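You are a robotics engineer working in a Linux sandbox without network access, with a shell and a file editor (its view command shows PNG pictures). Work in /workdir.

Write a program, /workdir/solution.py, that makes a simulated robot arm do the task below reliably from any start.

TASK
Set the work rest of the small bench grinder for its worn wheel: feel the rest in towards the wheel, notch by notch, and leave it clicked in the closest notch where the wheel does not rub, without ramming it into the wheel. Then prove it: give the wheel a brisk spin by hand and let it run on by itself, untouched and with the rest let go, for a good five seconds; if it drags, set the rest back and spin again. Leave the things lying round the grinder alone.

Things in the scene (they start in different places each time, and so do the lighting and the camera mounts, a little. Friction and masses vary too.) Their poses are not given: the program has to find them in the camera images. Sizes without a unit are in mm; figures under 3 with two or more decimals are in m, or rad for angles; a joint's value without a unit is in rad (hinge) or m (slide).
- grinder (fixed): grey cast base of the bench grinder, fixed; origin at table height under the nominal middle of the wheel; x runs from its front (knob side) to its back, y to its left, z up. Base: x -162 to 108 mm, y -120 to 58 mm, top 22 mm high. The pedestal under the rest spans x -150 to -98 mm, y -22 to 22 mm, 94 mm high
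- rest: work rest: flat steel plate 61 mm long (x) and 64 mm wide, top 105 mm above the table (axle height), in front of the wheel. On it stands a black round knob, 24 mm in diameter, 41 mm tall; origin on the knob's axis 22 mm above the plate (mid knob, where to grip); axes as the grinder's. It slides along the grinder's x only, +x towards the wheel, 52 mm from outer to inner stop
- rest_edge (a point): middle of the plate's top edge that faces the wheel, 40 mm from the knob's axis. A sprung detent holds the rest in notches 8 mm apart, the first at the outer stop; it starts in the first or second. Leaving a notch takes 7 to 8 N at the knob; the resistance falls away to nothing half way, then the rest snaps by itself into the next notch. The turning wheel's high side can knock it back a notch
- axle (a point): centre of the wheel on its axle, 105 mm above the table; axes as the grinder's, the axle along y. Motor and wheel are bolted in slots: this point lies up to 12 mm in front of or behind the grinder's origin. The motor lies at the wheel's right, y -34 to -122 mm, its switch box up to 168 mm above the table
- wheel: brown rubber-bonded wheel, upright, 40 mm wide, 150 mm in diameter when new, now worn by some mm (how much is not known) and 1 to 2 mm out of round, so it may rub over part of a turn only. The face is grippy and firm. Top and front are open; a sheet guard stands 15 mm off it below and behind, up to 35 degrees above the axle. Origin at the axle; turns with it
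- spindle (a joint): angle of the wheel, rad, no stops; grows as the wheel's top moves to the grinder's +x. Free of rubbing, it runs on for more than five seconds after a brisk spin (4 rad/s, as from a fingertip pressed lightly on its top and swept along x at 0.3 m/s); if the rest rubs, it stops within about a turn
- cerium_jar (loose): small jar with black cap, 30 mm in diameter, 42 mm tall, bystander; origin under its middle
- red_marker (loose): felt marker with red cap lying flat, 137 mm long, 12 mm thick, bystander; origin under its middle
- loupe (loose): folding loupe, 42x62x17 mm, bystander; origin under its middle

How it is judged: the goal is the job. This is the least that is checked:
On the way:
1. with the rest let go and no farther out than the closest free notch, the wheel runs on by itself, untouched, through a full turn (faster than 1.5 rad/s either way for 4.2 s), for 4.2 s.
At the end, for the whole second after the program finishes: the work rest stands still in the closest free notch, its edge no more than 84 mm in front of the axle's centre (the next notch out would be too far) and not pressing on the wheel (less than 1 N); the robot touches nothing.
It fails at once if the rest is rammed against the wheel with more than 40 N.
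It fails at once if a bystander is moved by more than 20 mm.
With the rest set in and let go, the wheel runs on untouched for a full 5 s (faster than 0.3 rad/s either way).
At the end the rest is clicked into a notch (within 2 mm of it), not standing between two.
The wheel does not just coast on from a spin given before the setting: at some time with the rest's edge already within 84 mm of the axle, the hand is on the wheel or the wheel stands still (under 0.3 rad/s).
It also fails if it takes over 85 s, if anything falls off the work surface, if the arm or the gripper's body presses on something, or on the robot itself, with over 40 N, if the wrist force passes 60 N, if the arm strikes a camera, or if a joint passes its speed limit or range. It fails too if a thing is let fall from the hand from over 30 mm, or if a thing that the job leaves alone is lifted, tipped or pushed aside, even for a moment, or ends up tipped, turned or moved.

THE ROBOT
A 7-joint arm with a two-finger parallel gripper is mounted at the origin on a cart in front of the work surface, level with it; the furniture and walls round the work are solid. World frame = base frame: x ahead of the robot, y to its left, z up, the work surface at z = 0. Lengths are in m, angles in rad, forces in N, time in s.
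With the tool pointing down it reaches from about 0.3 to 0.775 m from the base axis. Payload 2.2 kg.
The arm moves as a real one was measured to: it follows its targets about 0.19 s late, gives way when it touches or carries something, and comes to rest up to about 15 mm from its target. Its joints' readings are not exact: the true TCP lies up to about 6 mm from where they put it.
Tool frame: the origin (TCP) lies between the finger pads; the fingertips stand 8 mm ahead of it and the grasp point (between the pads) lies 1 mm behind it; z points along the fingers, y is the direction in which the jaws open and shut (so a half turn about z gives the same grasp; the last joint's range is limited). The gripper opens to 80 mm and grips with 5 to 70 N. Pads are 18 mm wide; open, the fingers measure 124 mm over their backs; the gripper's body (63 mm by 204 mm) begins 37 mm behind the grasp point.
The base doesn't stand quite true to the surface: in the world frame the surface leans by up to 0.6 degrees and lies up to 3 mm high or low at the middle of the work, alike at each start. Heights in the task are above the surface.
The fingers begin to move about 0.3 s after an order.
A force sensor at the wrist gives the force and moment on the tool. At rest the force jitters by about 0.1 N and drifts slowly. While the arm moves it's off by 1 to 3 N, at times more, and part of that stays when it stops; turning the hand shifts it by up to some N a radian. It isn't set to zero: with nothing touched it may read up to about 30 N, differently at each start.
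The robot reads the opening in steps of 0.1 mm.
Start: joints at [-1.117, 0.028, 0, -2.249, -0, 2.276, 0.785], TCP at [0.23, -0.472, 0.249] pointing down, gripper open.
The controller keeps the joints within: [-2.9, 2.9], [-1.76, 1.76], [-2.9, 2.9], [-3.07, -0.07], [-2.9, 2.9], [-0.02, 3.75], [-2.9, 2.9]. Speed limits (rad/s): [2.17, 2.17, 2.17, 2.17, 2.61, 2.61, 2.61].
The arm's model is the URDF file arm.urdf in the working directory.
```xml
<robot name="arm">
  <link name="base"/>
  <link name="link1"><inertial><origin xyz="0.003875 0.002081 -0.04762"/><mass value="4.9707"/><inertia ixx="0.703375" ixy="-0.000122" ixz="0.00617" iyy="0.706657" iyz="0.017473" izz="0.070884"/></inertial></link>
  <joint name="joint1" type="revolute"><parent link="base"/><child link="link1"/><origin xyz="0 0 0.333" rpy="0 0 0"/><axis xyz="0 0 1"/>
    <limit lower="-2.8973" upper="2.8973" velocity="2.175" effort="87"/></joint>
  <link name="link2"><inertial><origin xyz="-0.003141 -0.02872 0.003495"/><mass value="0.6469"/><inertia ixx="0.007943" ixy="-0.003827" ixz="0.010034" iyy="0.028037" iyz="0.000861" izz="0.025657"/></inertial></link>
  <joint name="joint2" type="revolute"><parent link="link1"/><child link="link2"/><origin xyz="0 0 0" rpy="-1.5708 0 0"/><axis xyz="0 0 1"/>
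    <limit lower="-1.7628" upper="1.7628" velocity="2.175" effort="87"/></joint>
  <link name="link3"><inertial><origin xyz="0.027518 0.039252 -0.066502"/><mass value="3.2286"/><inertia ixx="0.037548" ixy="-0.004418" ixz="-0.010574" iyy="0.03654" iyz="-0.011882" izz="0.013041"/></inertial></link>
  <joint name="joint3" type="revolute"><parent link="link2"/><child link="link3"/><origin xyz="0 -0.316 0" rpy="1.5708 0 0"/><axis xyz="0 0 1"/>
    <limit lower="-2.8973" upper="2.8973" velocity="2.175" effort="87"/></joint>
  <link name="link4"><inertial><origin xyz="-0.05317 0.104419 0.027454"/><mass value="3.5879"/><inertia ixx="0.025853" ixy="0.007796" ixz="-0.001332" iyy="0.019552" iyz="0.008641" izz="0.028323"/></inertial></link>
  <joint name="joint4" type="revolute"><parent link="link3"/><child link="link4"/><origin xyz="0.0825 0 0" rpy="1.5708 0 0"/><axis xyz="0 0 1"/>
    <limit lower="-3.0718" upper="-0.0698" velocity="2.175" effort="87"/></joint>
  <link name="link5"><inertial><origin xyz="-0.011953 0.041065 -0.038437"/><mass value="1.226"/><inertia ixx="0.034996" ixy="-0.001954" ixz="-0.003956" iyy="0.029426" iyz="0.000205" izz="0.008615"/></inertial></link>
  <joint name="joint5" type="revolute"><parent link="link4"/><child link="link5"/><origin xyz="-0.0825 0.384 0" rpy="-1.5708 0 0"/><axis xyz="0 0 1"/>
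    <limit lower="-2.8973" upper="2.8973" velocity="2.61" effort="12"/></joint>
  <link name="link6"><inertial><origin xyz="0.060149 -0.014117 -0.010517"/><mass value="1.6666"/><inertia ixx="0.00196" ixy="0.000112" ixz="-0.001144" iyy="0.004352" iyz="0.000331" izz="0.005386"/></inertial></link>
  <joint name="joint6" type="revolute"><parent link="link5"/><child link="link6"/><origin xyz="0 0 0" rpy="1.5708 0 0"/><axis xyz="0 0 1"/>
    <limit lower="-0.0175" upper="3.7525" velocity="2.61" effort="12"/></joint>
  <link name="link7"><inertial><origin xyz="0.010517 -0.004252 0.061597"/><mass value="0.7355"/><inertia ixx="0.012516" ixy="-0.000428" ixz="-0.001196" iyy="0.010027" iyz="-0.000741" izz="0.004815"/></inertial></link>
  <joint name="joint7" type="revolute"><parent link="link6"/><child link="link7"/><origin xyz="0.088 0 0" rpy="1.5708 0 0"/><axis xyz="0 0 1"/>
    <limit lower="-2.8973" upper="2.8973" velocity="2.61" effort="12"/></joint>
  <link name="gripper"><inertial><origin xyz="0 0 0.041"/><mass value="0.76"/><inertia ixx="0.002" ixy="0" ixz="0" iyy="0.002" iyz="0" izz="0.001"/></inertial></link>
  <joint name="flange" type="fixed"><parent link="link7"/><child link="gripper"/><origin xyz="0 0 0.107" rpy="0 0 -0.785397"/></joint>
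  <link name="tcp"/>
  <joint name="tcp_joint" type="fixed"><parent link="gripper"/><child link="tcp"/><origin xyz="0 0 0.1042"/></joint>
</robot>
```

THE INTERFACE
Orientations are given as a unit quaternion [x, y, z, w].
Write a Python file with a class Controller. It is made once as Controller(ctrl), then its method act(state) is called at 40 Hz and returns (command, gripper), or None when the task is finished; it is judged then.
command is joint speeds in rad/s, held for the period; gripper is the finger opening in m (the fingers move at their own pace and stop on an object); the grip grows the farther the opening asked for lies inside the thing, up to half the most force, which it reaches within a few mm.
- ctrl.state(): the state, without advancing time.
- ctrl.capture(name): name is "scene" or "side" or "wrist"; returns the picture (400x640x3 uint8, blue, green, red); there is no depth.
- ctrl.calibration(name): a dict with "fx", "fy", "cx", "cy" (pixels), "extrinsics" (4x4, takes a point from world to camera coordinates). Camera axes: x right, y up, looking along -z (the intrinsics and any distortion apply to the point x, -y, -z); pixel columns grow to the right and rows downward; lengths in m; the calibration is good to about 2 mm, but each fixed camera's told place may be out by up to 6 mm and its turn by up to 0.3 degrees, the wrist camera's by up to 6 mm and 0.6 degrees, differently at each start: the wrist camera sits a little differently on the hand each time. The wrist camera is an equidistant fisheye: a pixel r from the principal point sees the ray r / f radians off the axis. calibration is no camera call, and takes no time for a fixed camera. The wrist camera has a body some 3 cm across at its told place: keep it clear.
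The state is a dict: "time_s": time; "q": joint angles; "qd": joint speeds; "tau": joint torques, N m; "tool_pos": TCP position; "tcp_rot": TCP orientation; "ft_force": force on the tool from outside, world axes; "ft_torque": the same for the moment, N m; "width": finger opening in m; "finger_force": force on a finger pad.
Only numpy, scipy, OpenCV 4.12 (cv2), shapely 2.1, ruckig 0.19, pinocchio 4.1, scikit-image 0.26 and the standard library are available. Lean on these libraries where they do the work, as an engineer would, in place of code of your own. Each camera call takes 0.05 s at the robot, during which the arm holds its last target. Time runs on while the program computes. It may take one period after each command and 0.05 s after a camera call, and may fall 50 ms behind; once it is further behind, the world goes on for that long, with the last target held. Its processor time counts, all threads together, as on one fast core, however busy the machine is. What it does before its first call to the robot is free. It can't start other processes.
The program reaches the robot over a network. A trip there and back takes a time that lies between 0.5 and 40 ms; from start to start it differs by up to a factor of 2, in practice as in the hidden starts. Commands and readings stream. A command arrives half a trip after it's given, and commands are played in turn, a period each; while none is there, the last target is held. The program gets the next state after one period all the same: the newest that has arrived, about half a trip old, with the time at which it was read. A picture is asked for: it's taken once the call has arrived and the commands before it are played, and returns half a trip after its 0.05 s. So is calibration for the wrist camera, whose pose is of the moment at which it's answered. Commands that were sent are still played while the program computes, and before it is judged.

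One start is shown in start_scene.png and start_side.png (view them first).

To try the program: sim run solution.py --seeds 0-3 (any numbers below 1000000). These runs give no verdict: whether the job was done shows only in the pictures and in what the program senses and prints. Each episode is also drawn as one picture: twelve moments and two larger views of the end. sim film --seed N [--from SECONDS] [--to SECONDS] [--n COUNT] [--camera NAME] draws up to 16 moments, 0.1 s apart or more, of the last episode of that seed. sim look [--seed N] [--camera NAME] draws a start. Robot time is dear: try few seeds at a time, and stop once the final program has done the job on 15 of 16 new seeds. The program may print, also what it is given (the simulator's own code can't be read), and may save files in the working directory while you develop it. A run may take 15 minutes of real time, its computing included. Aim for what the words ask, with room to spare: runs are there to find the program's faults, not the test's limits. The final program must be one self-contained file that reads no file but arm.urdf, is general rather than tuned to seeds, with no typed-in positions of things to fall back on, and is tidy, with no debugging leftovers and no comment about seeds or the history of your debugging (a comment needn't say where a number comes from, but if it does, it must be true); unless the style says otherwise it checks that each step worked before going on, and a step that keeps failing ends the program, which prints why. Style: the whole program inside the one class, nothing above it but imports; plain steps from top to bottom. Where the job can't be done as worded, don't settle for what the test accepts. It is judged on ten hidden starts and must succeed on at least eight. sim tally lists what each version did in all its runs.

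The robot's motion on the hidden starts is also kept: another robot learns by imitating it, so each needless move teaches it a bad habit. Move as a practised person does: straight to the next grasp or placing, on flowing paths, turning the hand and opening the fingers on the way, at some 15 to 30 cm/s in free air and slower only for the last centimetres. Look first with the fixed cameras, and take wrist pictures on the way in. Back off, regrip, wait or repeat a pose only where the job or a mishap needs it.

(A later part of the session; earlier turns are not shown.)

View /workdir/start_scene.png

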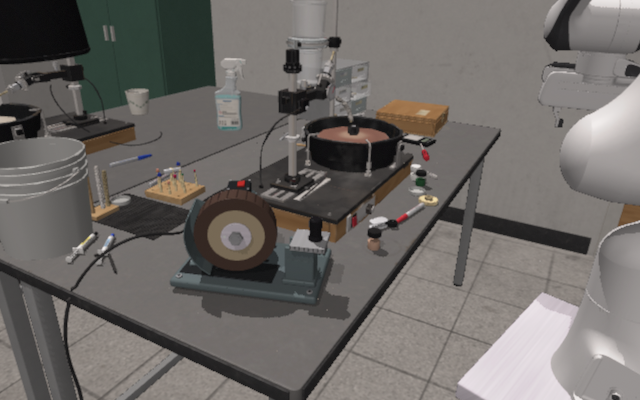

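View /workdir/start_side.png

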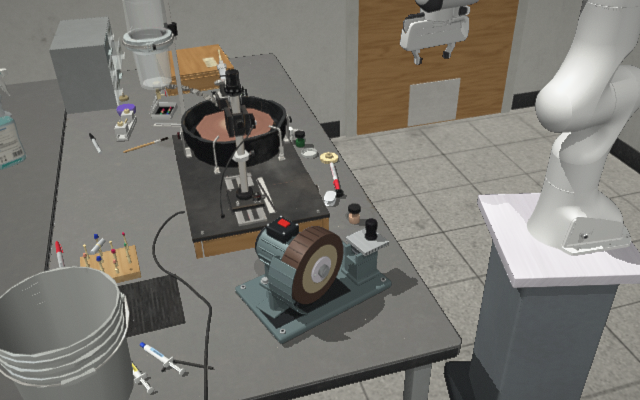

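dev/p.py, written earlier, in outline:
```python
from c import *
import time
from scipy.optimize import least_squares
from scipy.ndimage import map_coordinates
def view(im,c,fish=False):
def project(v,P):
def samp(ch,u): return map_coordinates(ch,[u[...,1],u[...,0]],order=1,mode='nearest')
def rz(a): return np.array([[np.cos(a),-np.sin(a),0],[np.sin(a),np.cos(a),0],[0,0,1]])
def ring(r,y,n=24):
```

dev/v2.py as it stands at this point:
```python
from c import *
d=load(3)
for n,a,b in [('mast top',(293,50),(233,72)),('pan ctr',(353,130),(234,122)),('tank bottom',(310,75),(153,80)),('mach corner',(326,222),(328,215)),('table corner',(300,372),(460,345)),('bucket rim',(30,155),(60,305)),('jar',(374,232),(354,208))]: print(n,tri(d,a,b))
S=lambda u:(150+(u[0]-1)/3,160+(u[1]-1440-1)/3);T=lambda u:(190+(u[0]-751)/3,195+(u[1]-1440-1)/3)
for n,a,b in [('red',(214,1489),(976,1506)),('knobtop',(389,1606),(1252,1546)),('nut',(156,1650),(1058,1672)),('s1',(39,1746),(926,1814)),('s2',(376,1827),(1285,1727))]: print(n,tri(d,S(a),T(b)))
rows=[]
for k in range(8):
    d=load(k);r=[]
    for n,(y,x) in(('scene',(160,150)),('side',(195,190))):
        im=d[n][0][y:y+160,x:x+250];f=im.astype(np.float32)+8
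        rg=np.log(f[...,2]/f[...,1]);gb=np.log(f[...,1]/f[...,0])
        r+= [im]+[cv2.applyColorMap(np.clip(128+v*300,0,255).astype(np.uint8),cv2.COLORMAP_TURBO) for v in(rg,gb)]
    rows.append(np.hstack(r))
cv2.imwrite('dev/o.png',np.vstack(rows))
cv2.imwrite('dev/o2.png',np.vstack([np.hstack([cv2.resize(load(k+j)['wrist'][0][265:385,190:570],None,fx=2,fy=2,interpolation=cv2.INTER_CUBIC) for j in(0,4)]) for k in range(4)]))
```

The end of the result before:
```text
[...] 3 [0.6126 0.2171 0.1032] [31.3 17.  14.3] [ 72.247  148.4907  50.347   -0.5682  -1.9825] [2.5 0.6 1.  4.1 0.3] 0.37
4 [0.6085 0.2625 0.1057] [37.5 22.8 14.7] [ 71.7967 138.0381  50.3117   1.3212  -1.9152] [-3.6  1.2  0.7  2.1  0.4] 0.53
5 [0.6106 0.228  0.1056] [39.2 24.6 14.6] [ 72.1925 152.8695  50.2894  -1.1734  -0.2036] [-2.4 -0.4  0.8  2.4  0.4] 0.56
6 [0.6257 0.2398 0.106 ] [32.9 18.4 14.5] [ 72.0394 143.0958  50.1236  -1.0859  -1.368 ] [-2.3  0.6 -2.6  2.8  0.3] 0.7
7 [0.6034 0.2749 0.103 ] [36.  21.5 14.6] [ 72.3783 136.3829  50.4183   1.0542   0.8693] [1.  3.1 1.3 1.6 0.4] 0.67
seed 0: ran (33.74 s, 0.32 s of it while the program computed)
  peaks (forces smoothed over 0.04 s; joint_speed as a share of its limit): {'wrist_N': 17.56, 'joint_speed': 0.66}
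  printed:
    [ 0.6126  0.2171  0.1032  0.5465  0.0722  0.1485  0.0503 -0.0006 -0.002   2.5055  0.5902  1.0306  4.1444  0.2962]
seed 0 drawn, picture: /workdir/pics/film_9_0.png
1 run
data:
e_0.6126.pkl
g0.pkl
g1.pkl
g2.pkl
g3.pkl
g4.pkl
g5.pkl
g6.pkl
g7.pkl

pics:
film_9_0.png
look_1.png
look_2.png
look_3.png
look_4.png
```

```bash
cd /workdir; python -c "import matplotlib" ; cat > dev/pl.py <<'E'
import cv2,numpy as np
COL=[(200,0,0),(0,140,0),(0,0,220),(0,0,0),(200,0,200),(0,160,200)]
def plot(series,title,w=900,h=330,marks=()):
    im=np.full((h,w,3),255,np.uint8)
    xs=np.concatenate([s[0] for s in series]);ys=np.concatenate([s[1] for s in series])
    x0,x1,y0,y1=xs.min(),xs.max()+1e-9,ys.min(),ys.max()+1e-9
    fx=lambda x:45+(x-x0)/(x1-x0)*(w-55);fy=lambda y:h-22-(y-y0)/(y1-y0)*(h-42)
    def ticks(a,b,n):
        s=10**np.floor(np.log10((b-a)/n));s*=min(k for k in(1,2,5,10) if (b-a)/(s*k)<=n);return np.arange(np.ceil(a/s)*s,b,s)
    for x in ticks(x0,x1,18): cv2.line(im,(int(fx(x)),15),(int(fx(x)),h-20),(225,)*3);cv2.putText(im,'%g'%round(x,4),(int(fx(x))-10,h-6),0,.38,(0,0,0))
    for y in ticks(y0,y1,12): cv2.line(im,(40,int(fy(y))),(w,int(fy(y))),(225,)*3);cv2.putText(im,'%g'%round(y,4),(2,int(fy(y))+4),0,.38,(0,0,0))
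    for x,t in marks:
        if x0<=x<=x1: cv2.line(im,(int(fx(x)),15),(int(fx(x)),h-20),(150,)*3);cv2.putText(im,t,(int(fx(x))+2,28),0,.38,(90,90,90))
    for (x,y),c in zip(series,COL*9): cv2.polylines(im,[np.c_[fx(np.array(x)),fy(np.array(y))].astype(np.int32)],False,c,1,cv2.LINE_AA)
    cv2.putText(im,title,(50,12),0,.45,(0,0,0));return im
E
cat > dev/a1.py <<'E'
from p import *;from pl import plot
D=pickle.load(open('data/e_0.6126.pkl','rb'));L=D['log'];m=D['m'];Rm=rz(m[13])
t=np.array([l['time_s'] for l in L]);g=lambda k:np.array([l[k] for l in L]);tag=g('tag')
P=(g('tool_pos')-m[:3])@Rm*1e3;T=(g('p')-m[:3])@Rm*1e3;F=(g('ft_force')-g('ft_force')[0])@Rm
mk=[(t[i],tag[i]) for i in range(len(t)) if tag[i]!=tag[i-1]]
a=(t>4.5)&(t<26);b=np.isin(tag,['push','back','relax']);c=np.isin(tag,['touch','sweep'])|((tag=='watch')&(t<t[tag=='watch'][0]+.5))
ims=[plot([(t[a],(P-T)[a,i].clip(-30,30)) for i in range(3)],'err',marks=mk),plot([(t,F[:,i]) for i in range(3)],'F',marks=mk),
plot([(t[b],P[b,0]),(t[b],T[b,0])],'x',marks=mk),plot([(P[b,0],F[b,0])],'F vs x'),
plot([(t[c],P[c,0]),(t[c],T[c,0]),(t[c],P[c,2]),(t[c],T[c,2])],'sweep',marks=mk),plot([(t[c],F[c,i]) for i in range(3)],'F',marks=mk),
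plot([(t,g('width')*1e3),(t,g('finger_force'))],'grip',marks=mk),plot([(t[b],F[b,i]) for i in range(3)],'F',marks=mk)]
cv2.imwrite('dev/o.png',np.vstack([np.hstack(ims[i:i+2]) for i in range(0,8,2)]))
pi=D['pics'];print([(p[4],round(p[5],3),round(p[6],3),round(p[3]['time_s'],3)) for p in pi[:16]])
cv2.imwrite('dev/o2.png',np.vstack([np.hstack([p[1] for p in pi[i:i+3]]) for i in(1,4,7)]))
E
python dev/a1.py
```

View /workdir/dev/o.png

View /workdir/dev/o2.png

View /workdir/pics/film_9_0.png

```text
[('', 0.367, 0.442, 0.467), ('go', 4.242, 4.325, 4.342), ('down', 5.417, 5.492, 5.517), ('down', 8.167, 8.242, 8.267), ('grip', 9.767, 9.85, 9.875), ('push', 14.95, 15.033, 15.058), ('up', 23.108, 23.192, 23.208), ('watch', 25.033, 25.108, 25.133), ('watch', 25.158, 25.233, 25.258), ('watch', 25.283, 25.367, 25.392), ('watch', 25.417, 25.5, 25.5), ('watch', 25.525, 25.608, 25.633), ('watch', 25.658, 25.733, 25.758), ('watch', 25.783, 25.858, 25.883), ('watch', 25.908, 25.983, 25.983), ('watch', 26.008, 26.092, 26.117)]
Traceback (most recent call last):
  File "<string>", line 1, in <module>
    import matplotlib
ModuleNotFoundError: No module named 'matplotlib'
```

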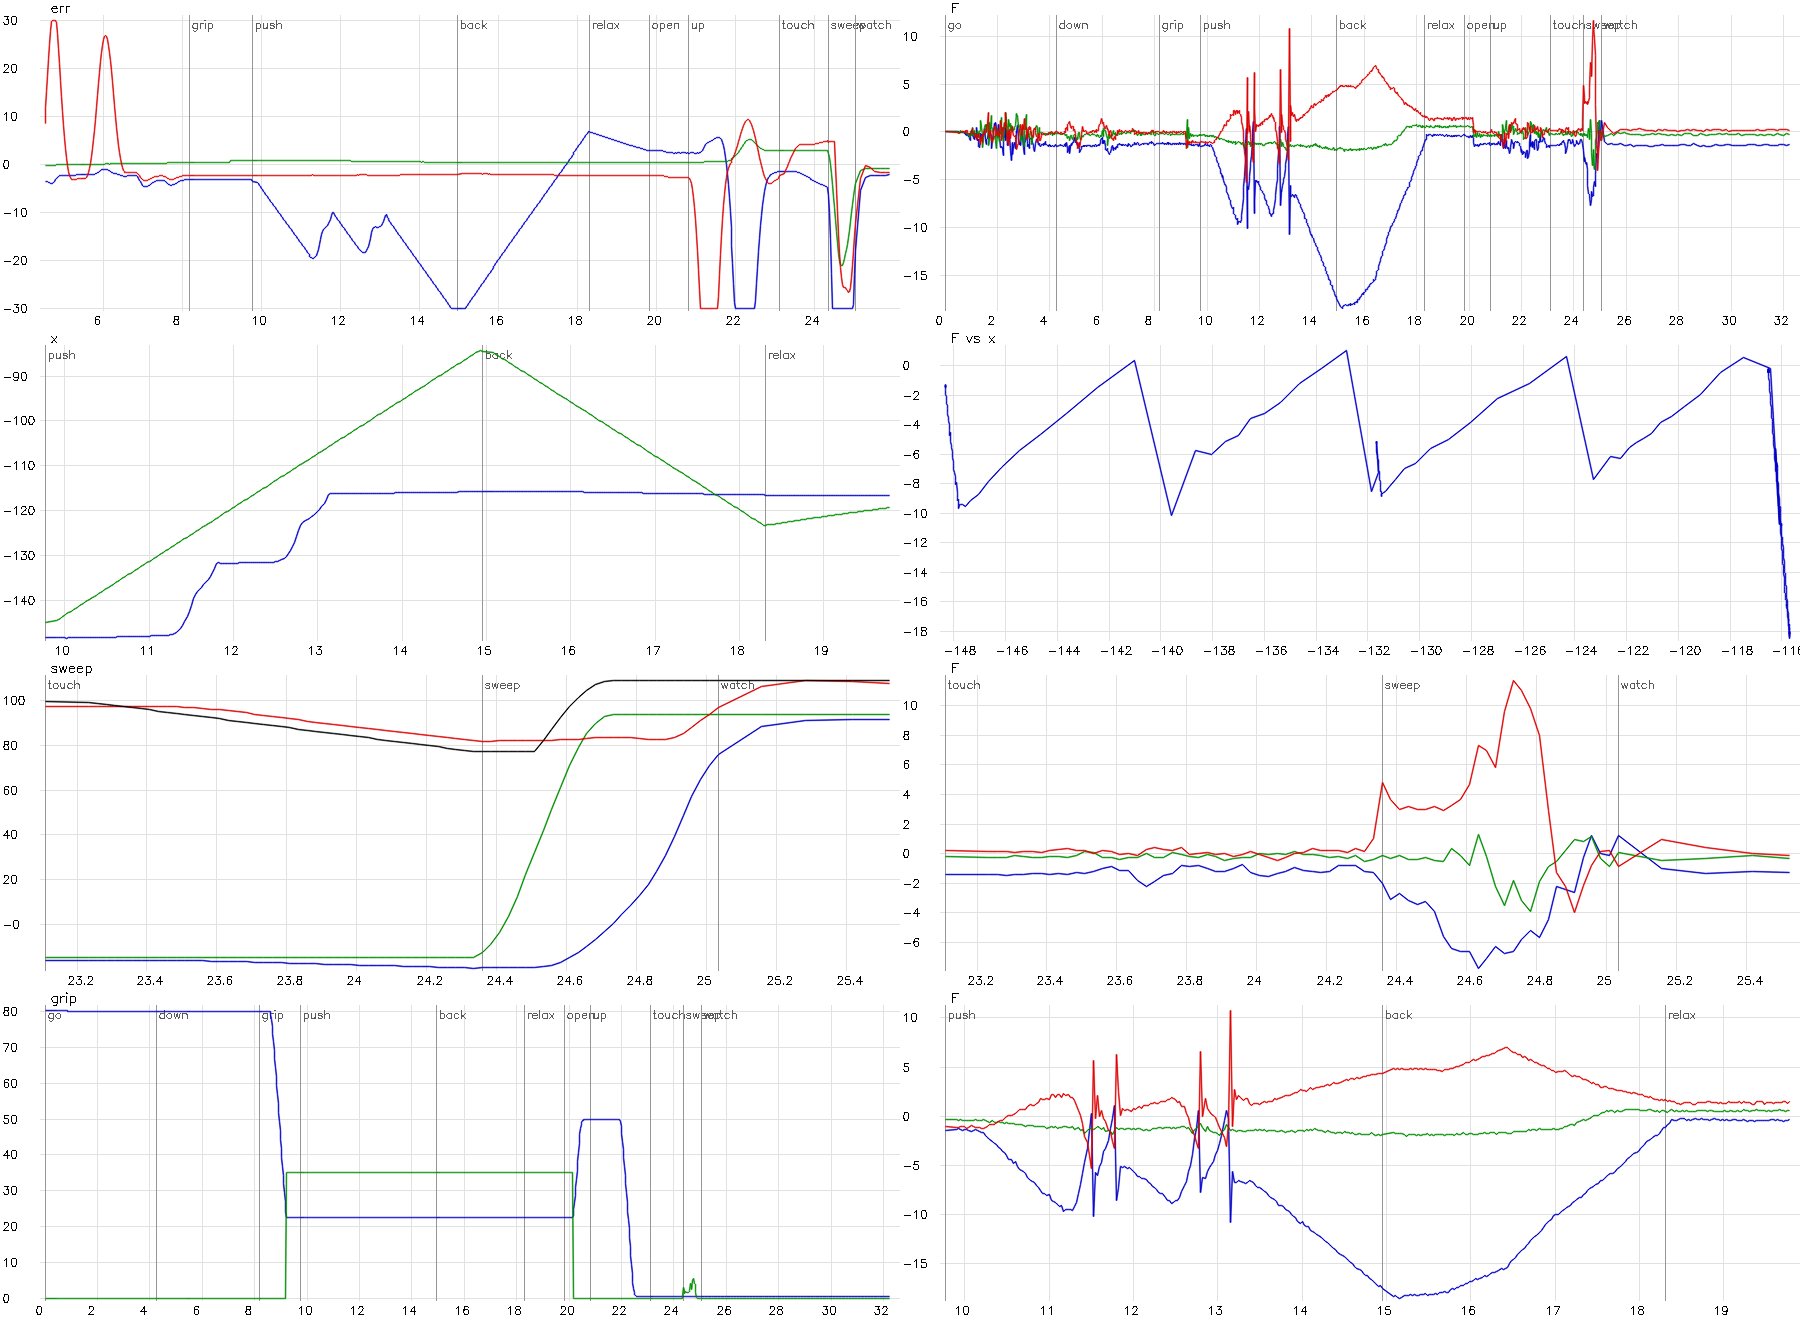

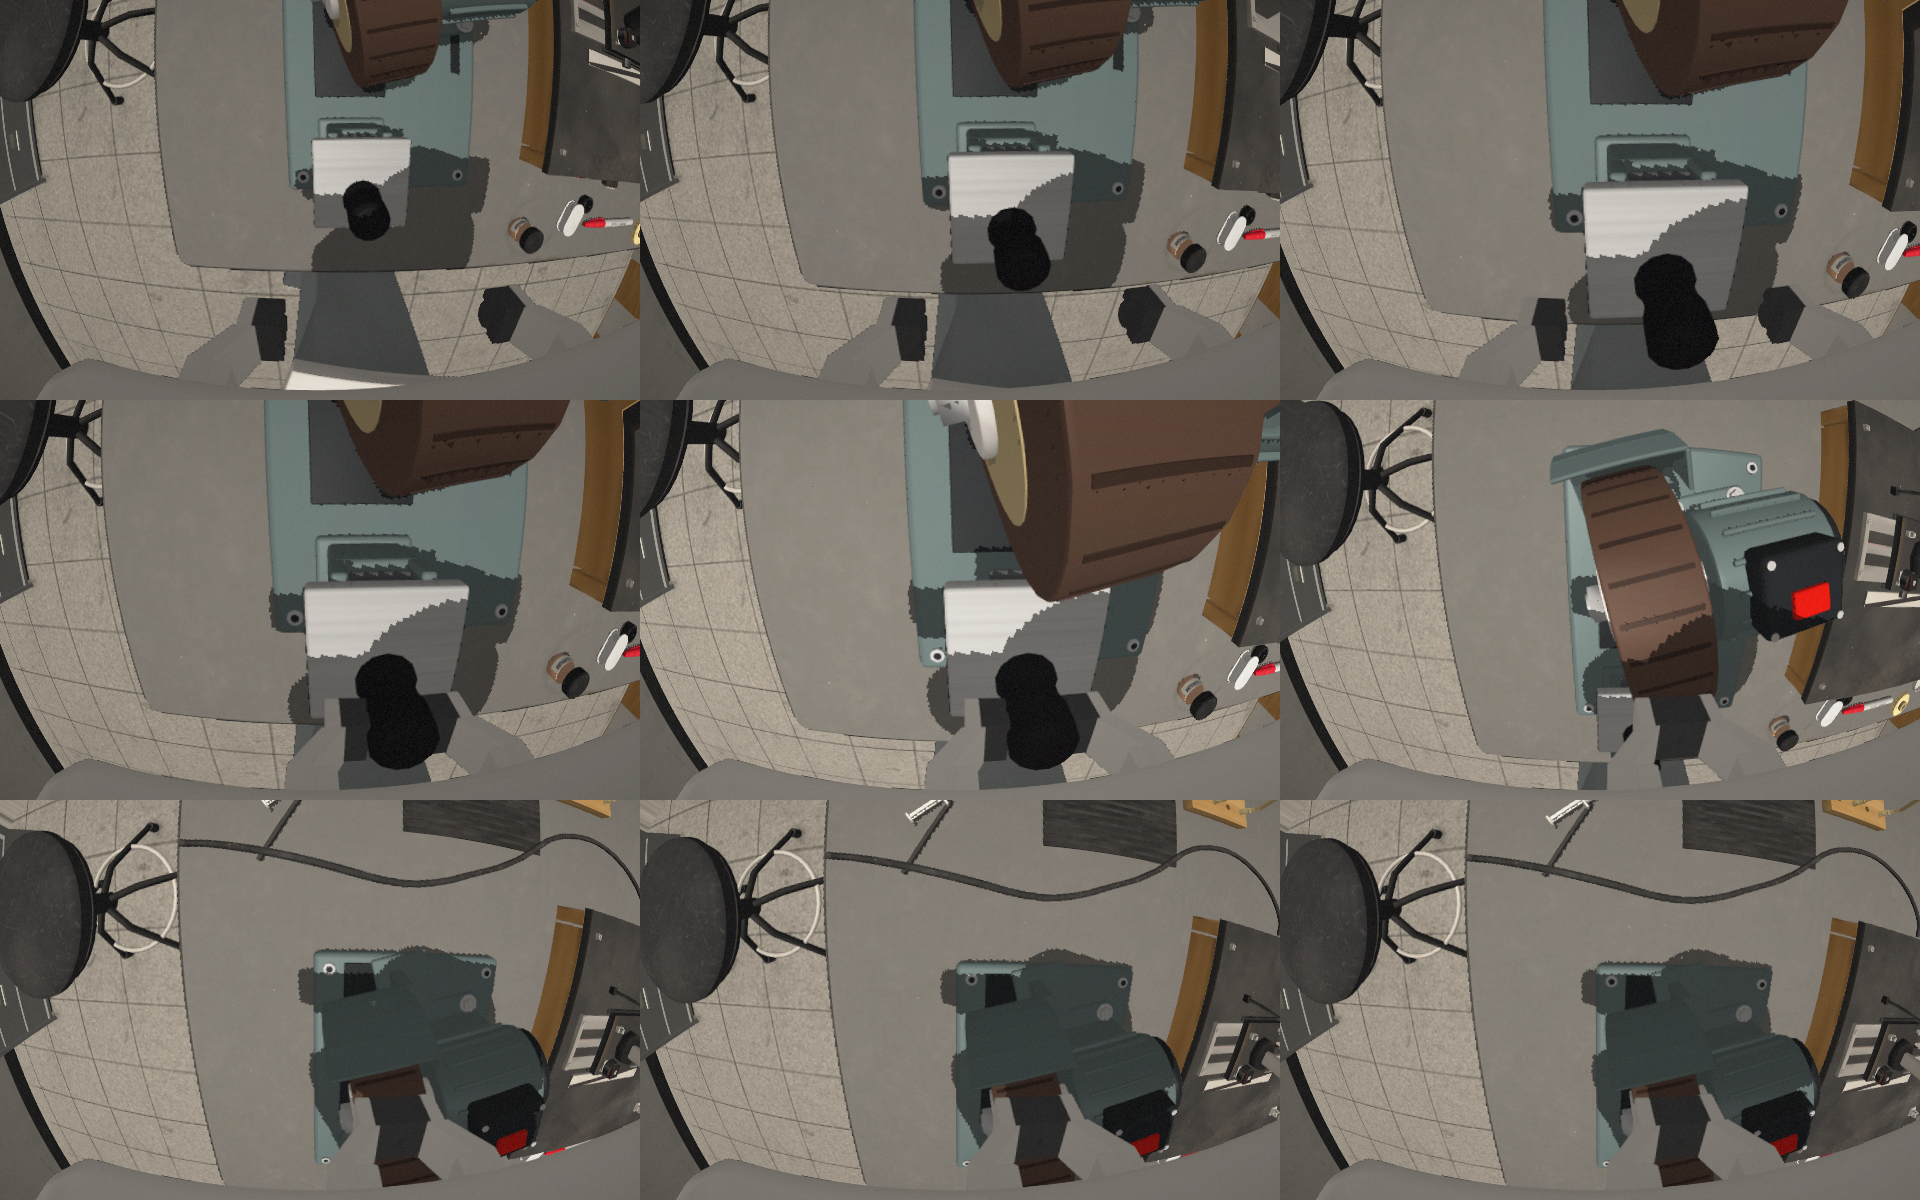

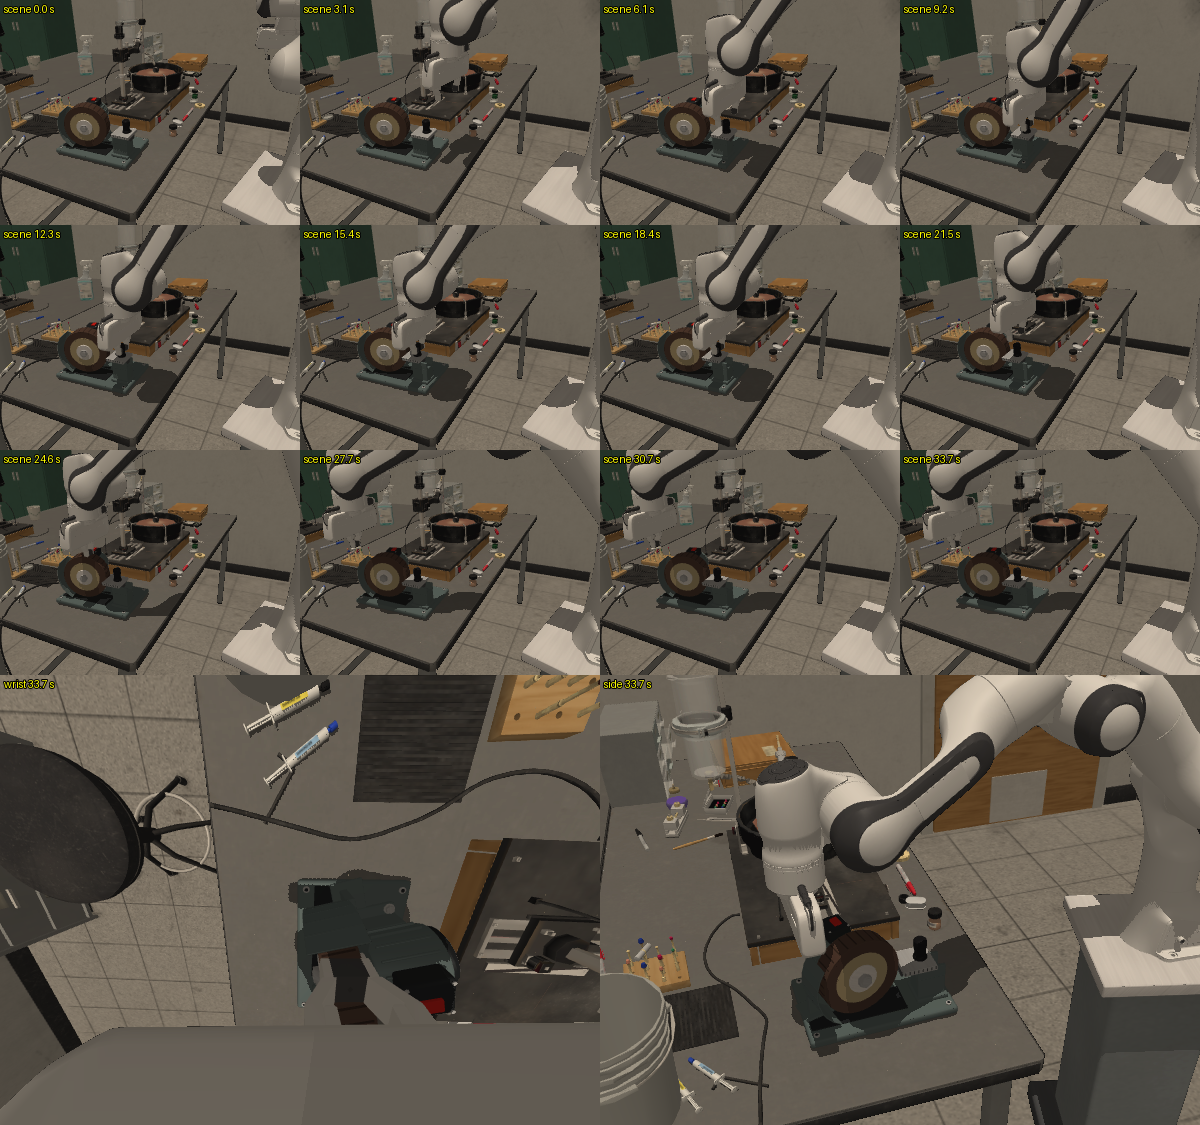

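```bash
cd /workdir; cat > dev/v5.py <<'E'
from p import *
from scipy.spatial.transform import Rotation as R
rows=[]
for k in range(8):
    d=load(k);v=view(*d['wrist'],True)
    T=np.eye(4);T[:3,:3]=R.from_quat(d['state']['tcp_rot']).as_matrix();T[:3,3]=d['state']['tool_pos']
    v['extrinsics']=v['extrinsics']@T
    Y,Z=np.meshgrid(np.arange(-.07,.07,.00015),np.arange(.02,-.022,-.00015))
    U=project(v,np.stack([Y*0+.009,Y,Z],-1)).astype(np.float32)
    im=cv2.remap(v['im'],U,None,cv2.INTER_CUBIC);im=cv2.convertScaleAbs(im,alpha=1.7);im[80,::4]=(0,255,0);im[::4,200]=(0,255,0);im[::4,733]=(0,255,0);rows.append(im)
cv2.imwrite('dev/o.png',np.hstack([np.vstack(rows[:4]),np.vstack(rows[4:])]))
D=pickle.load(open('data/e_0.6126.pkl','rb'));m=D['m'];r=[]
for p in D['pics']:
    if p[0]=='scene':
        v=view(p[1],p[2]);X,Z=np.meshgrid(np.arange(.09,-.15,-.0007),np.arange(.09,-.09,-.0007))
        U=(project(v,np.stack([X,X*0+.02,Z],-1)@rz(m[3]).T+m[:3])+m[9:11]).astype(np.float32);r.append(cv2.convertScaleAbs(cv2.remap(v['im'],U,None,cv2.INTER_CUBIC),alpha=1.5))
cv2.imwrite('dev/o2.png',np.vstack([np.hstack(r[i:i+5]) for i in(0,5,10)]))
E
python dev/v5.py
```

View /workdir/dev/o.png

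View /workdir/dev/o2.png

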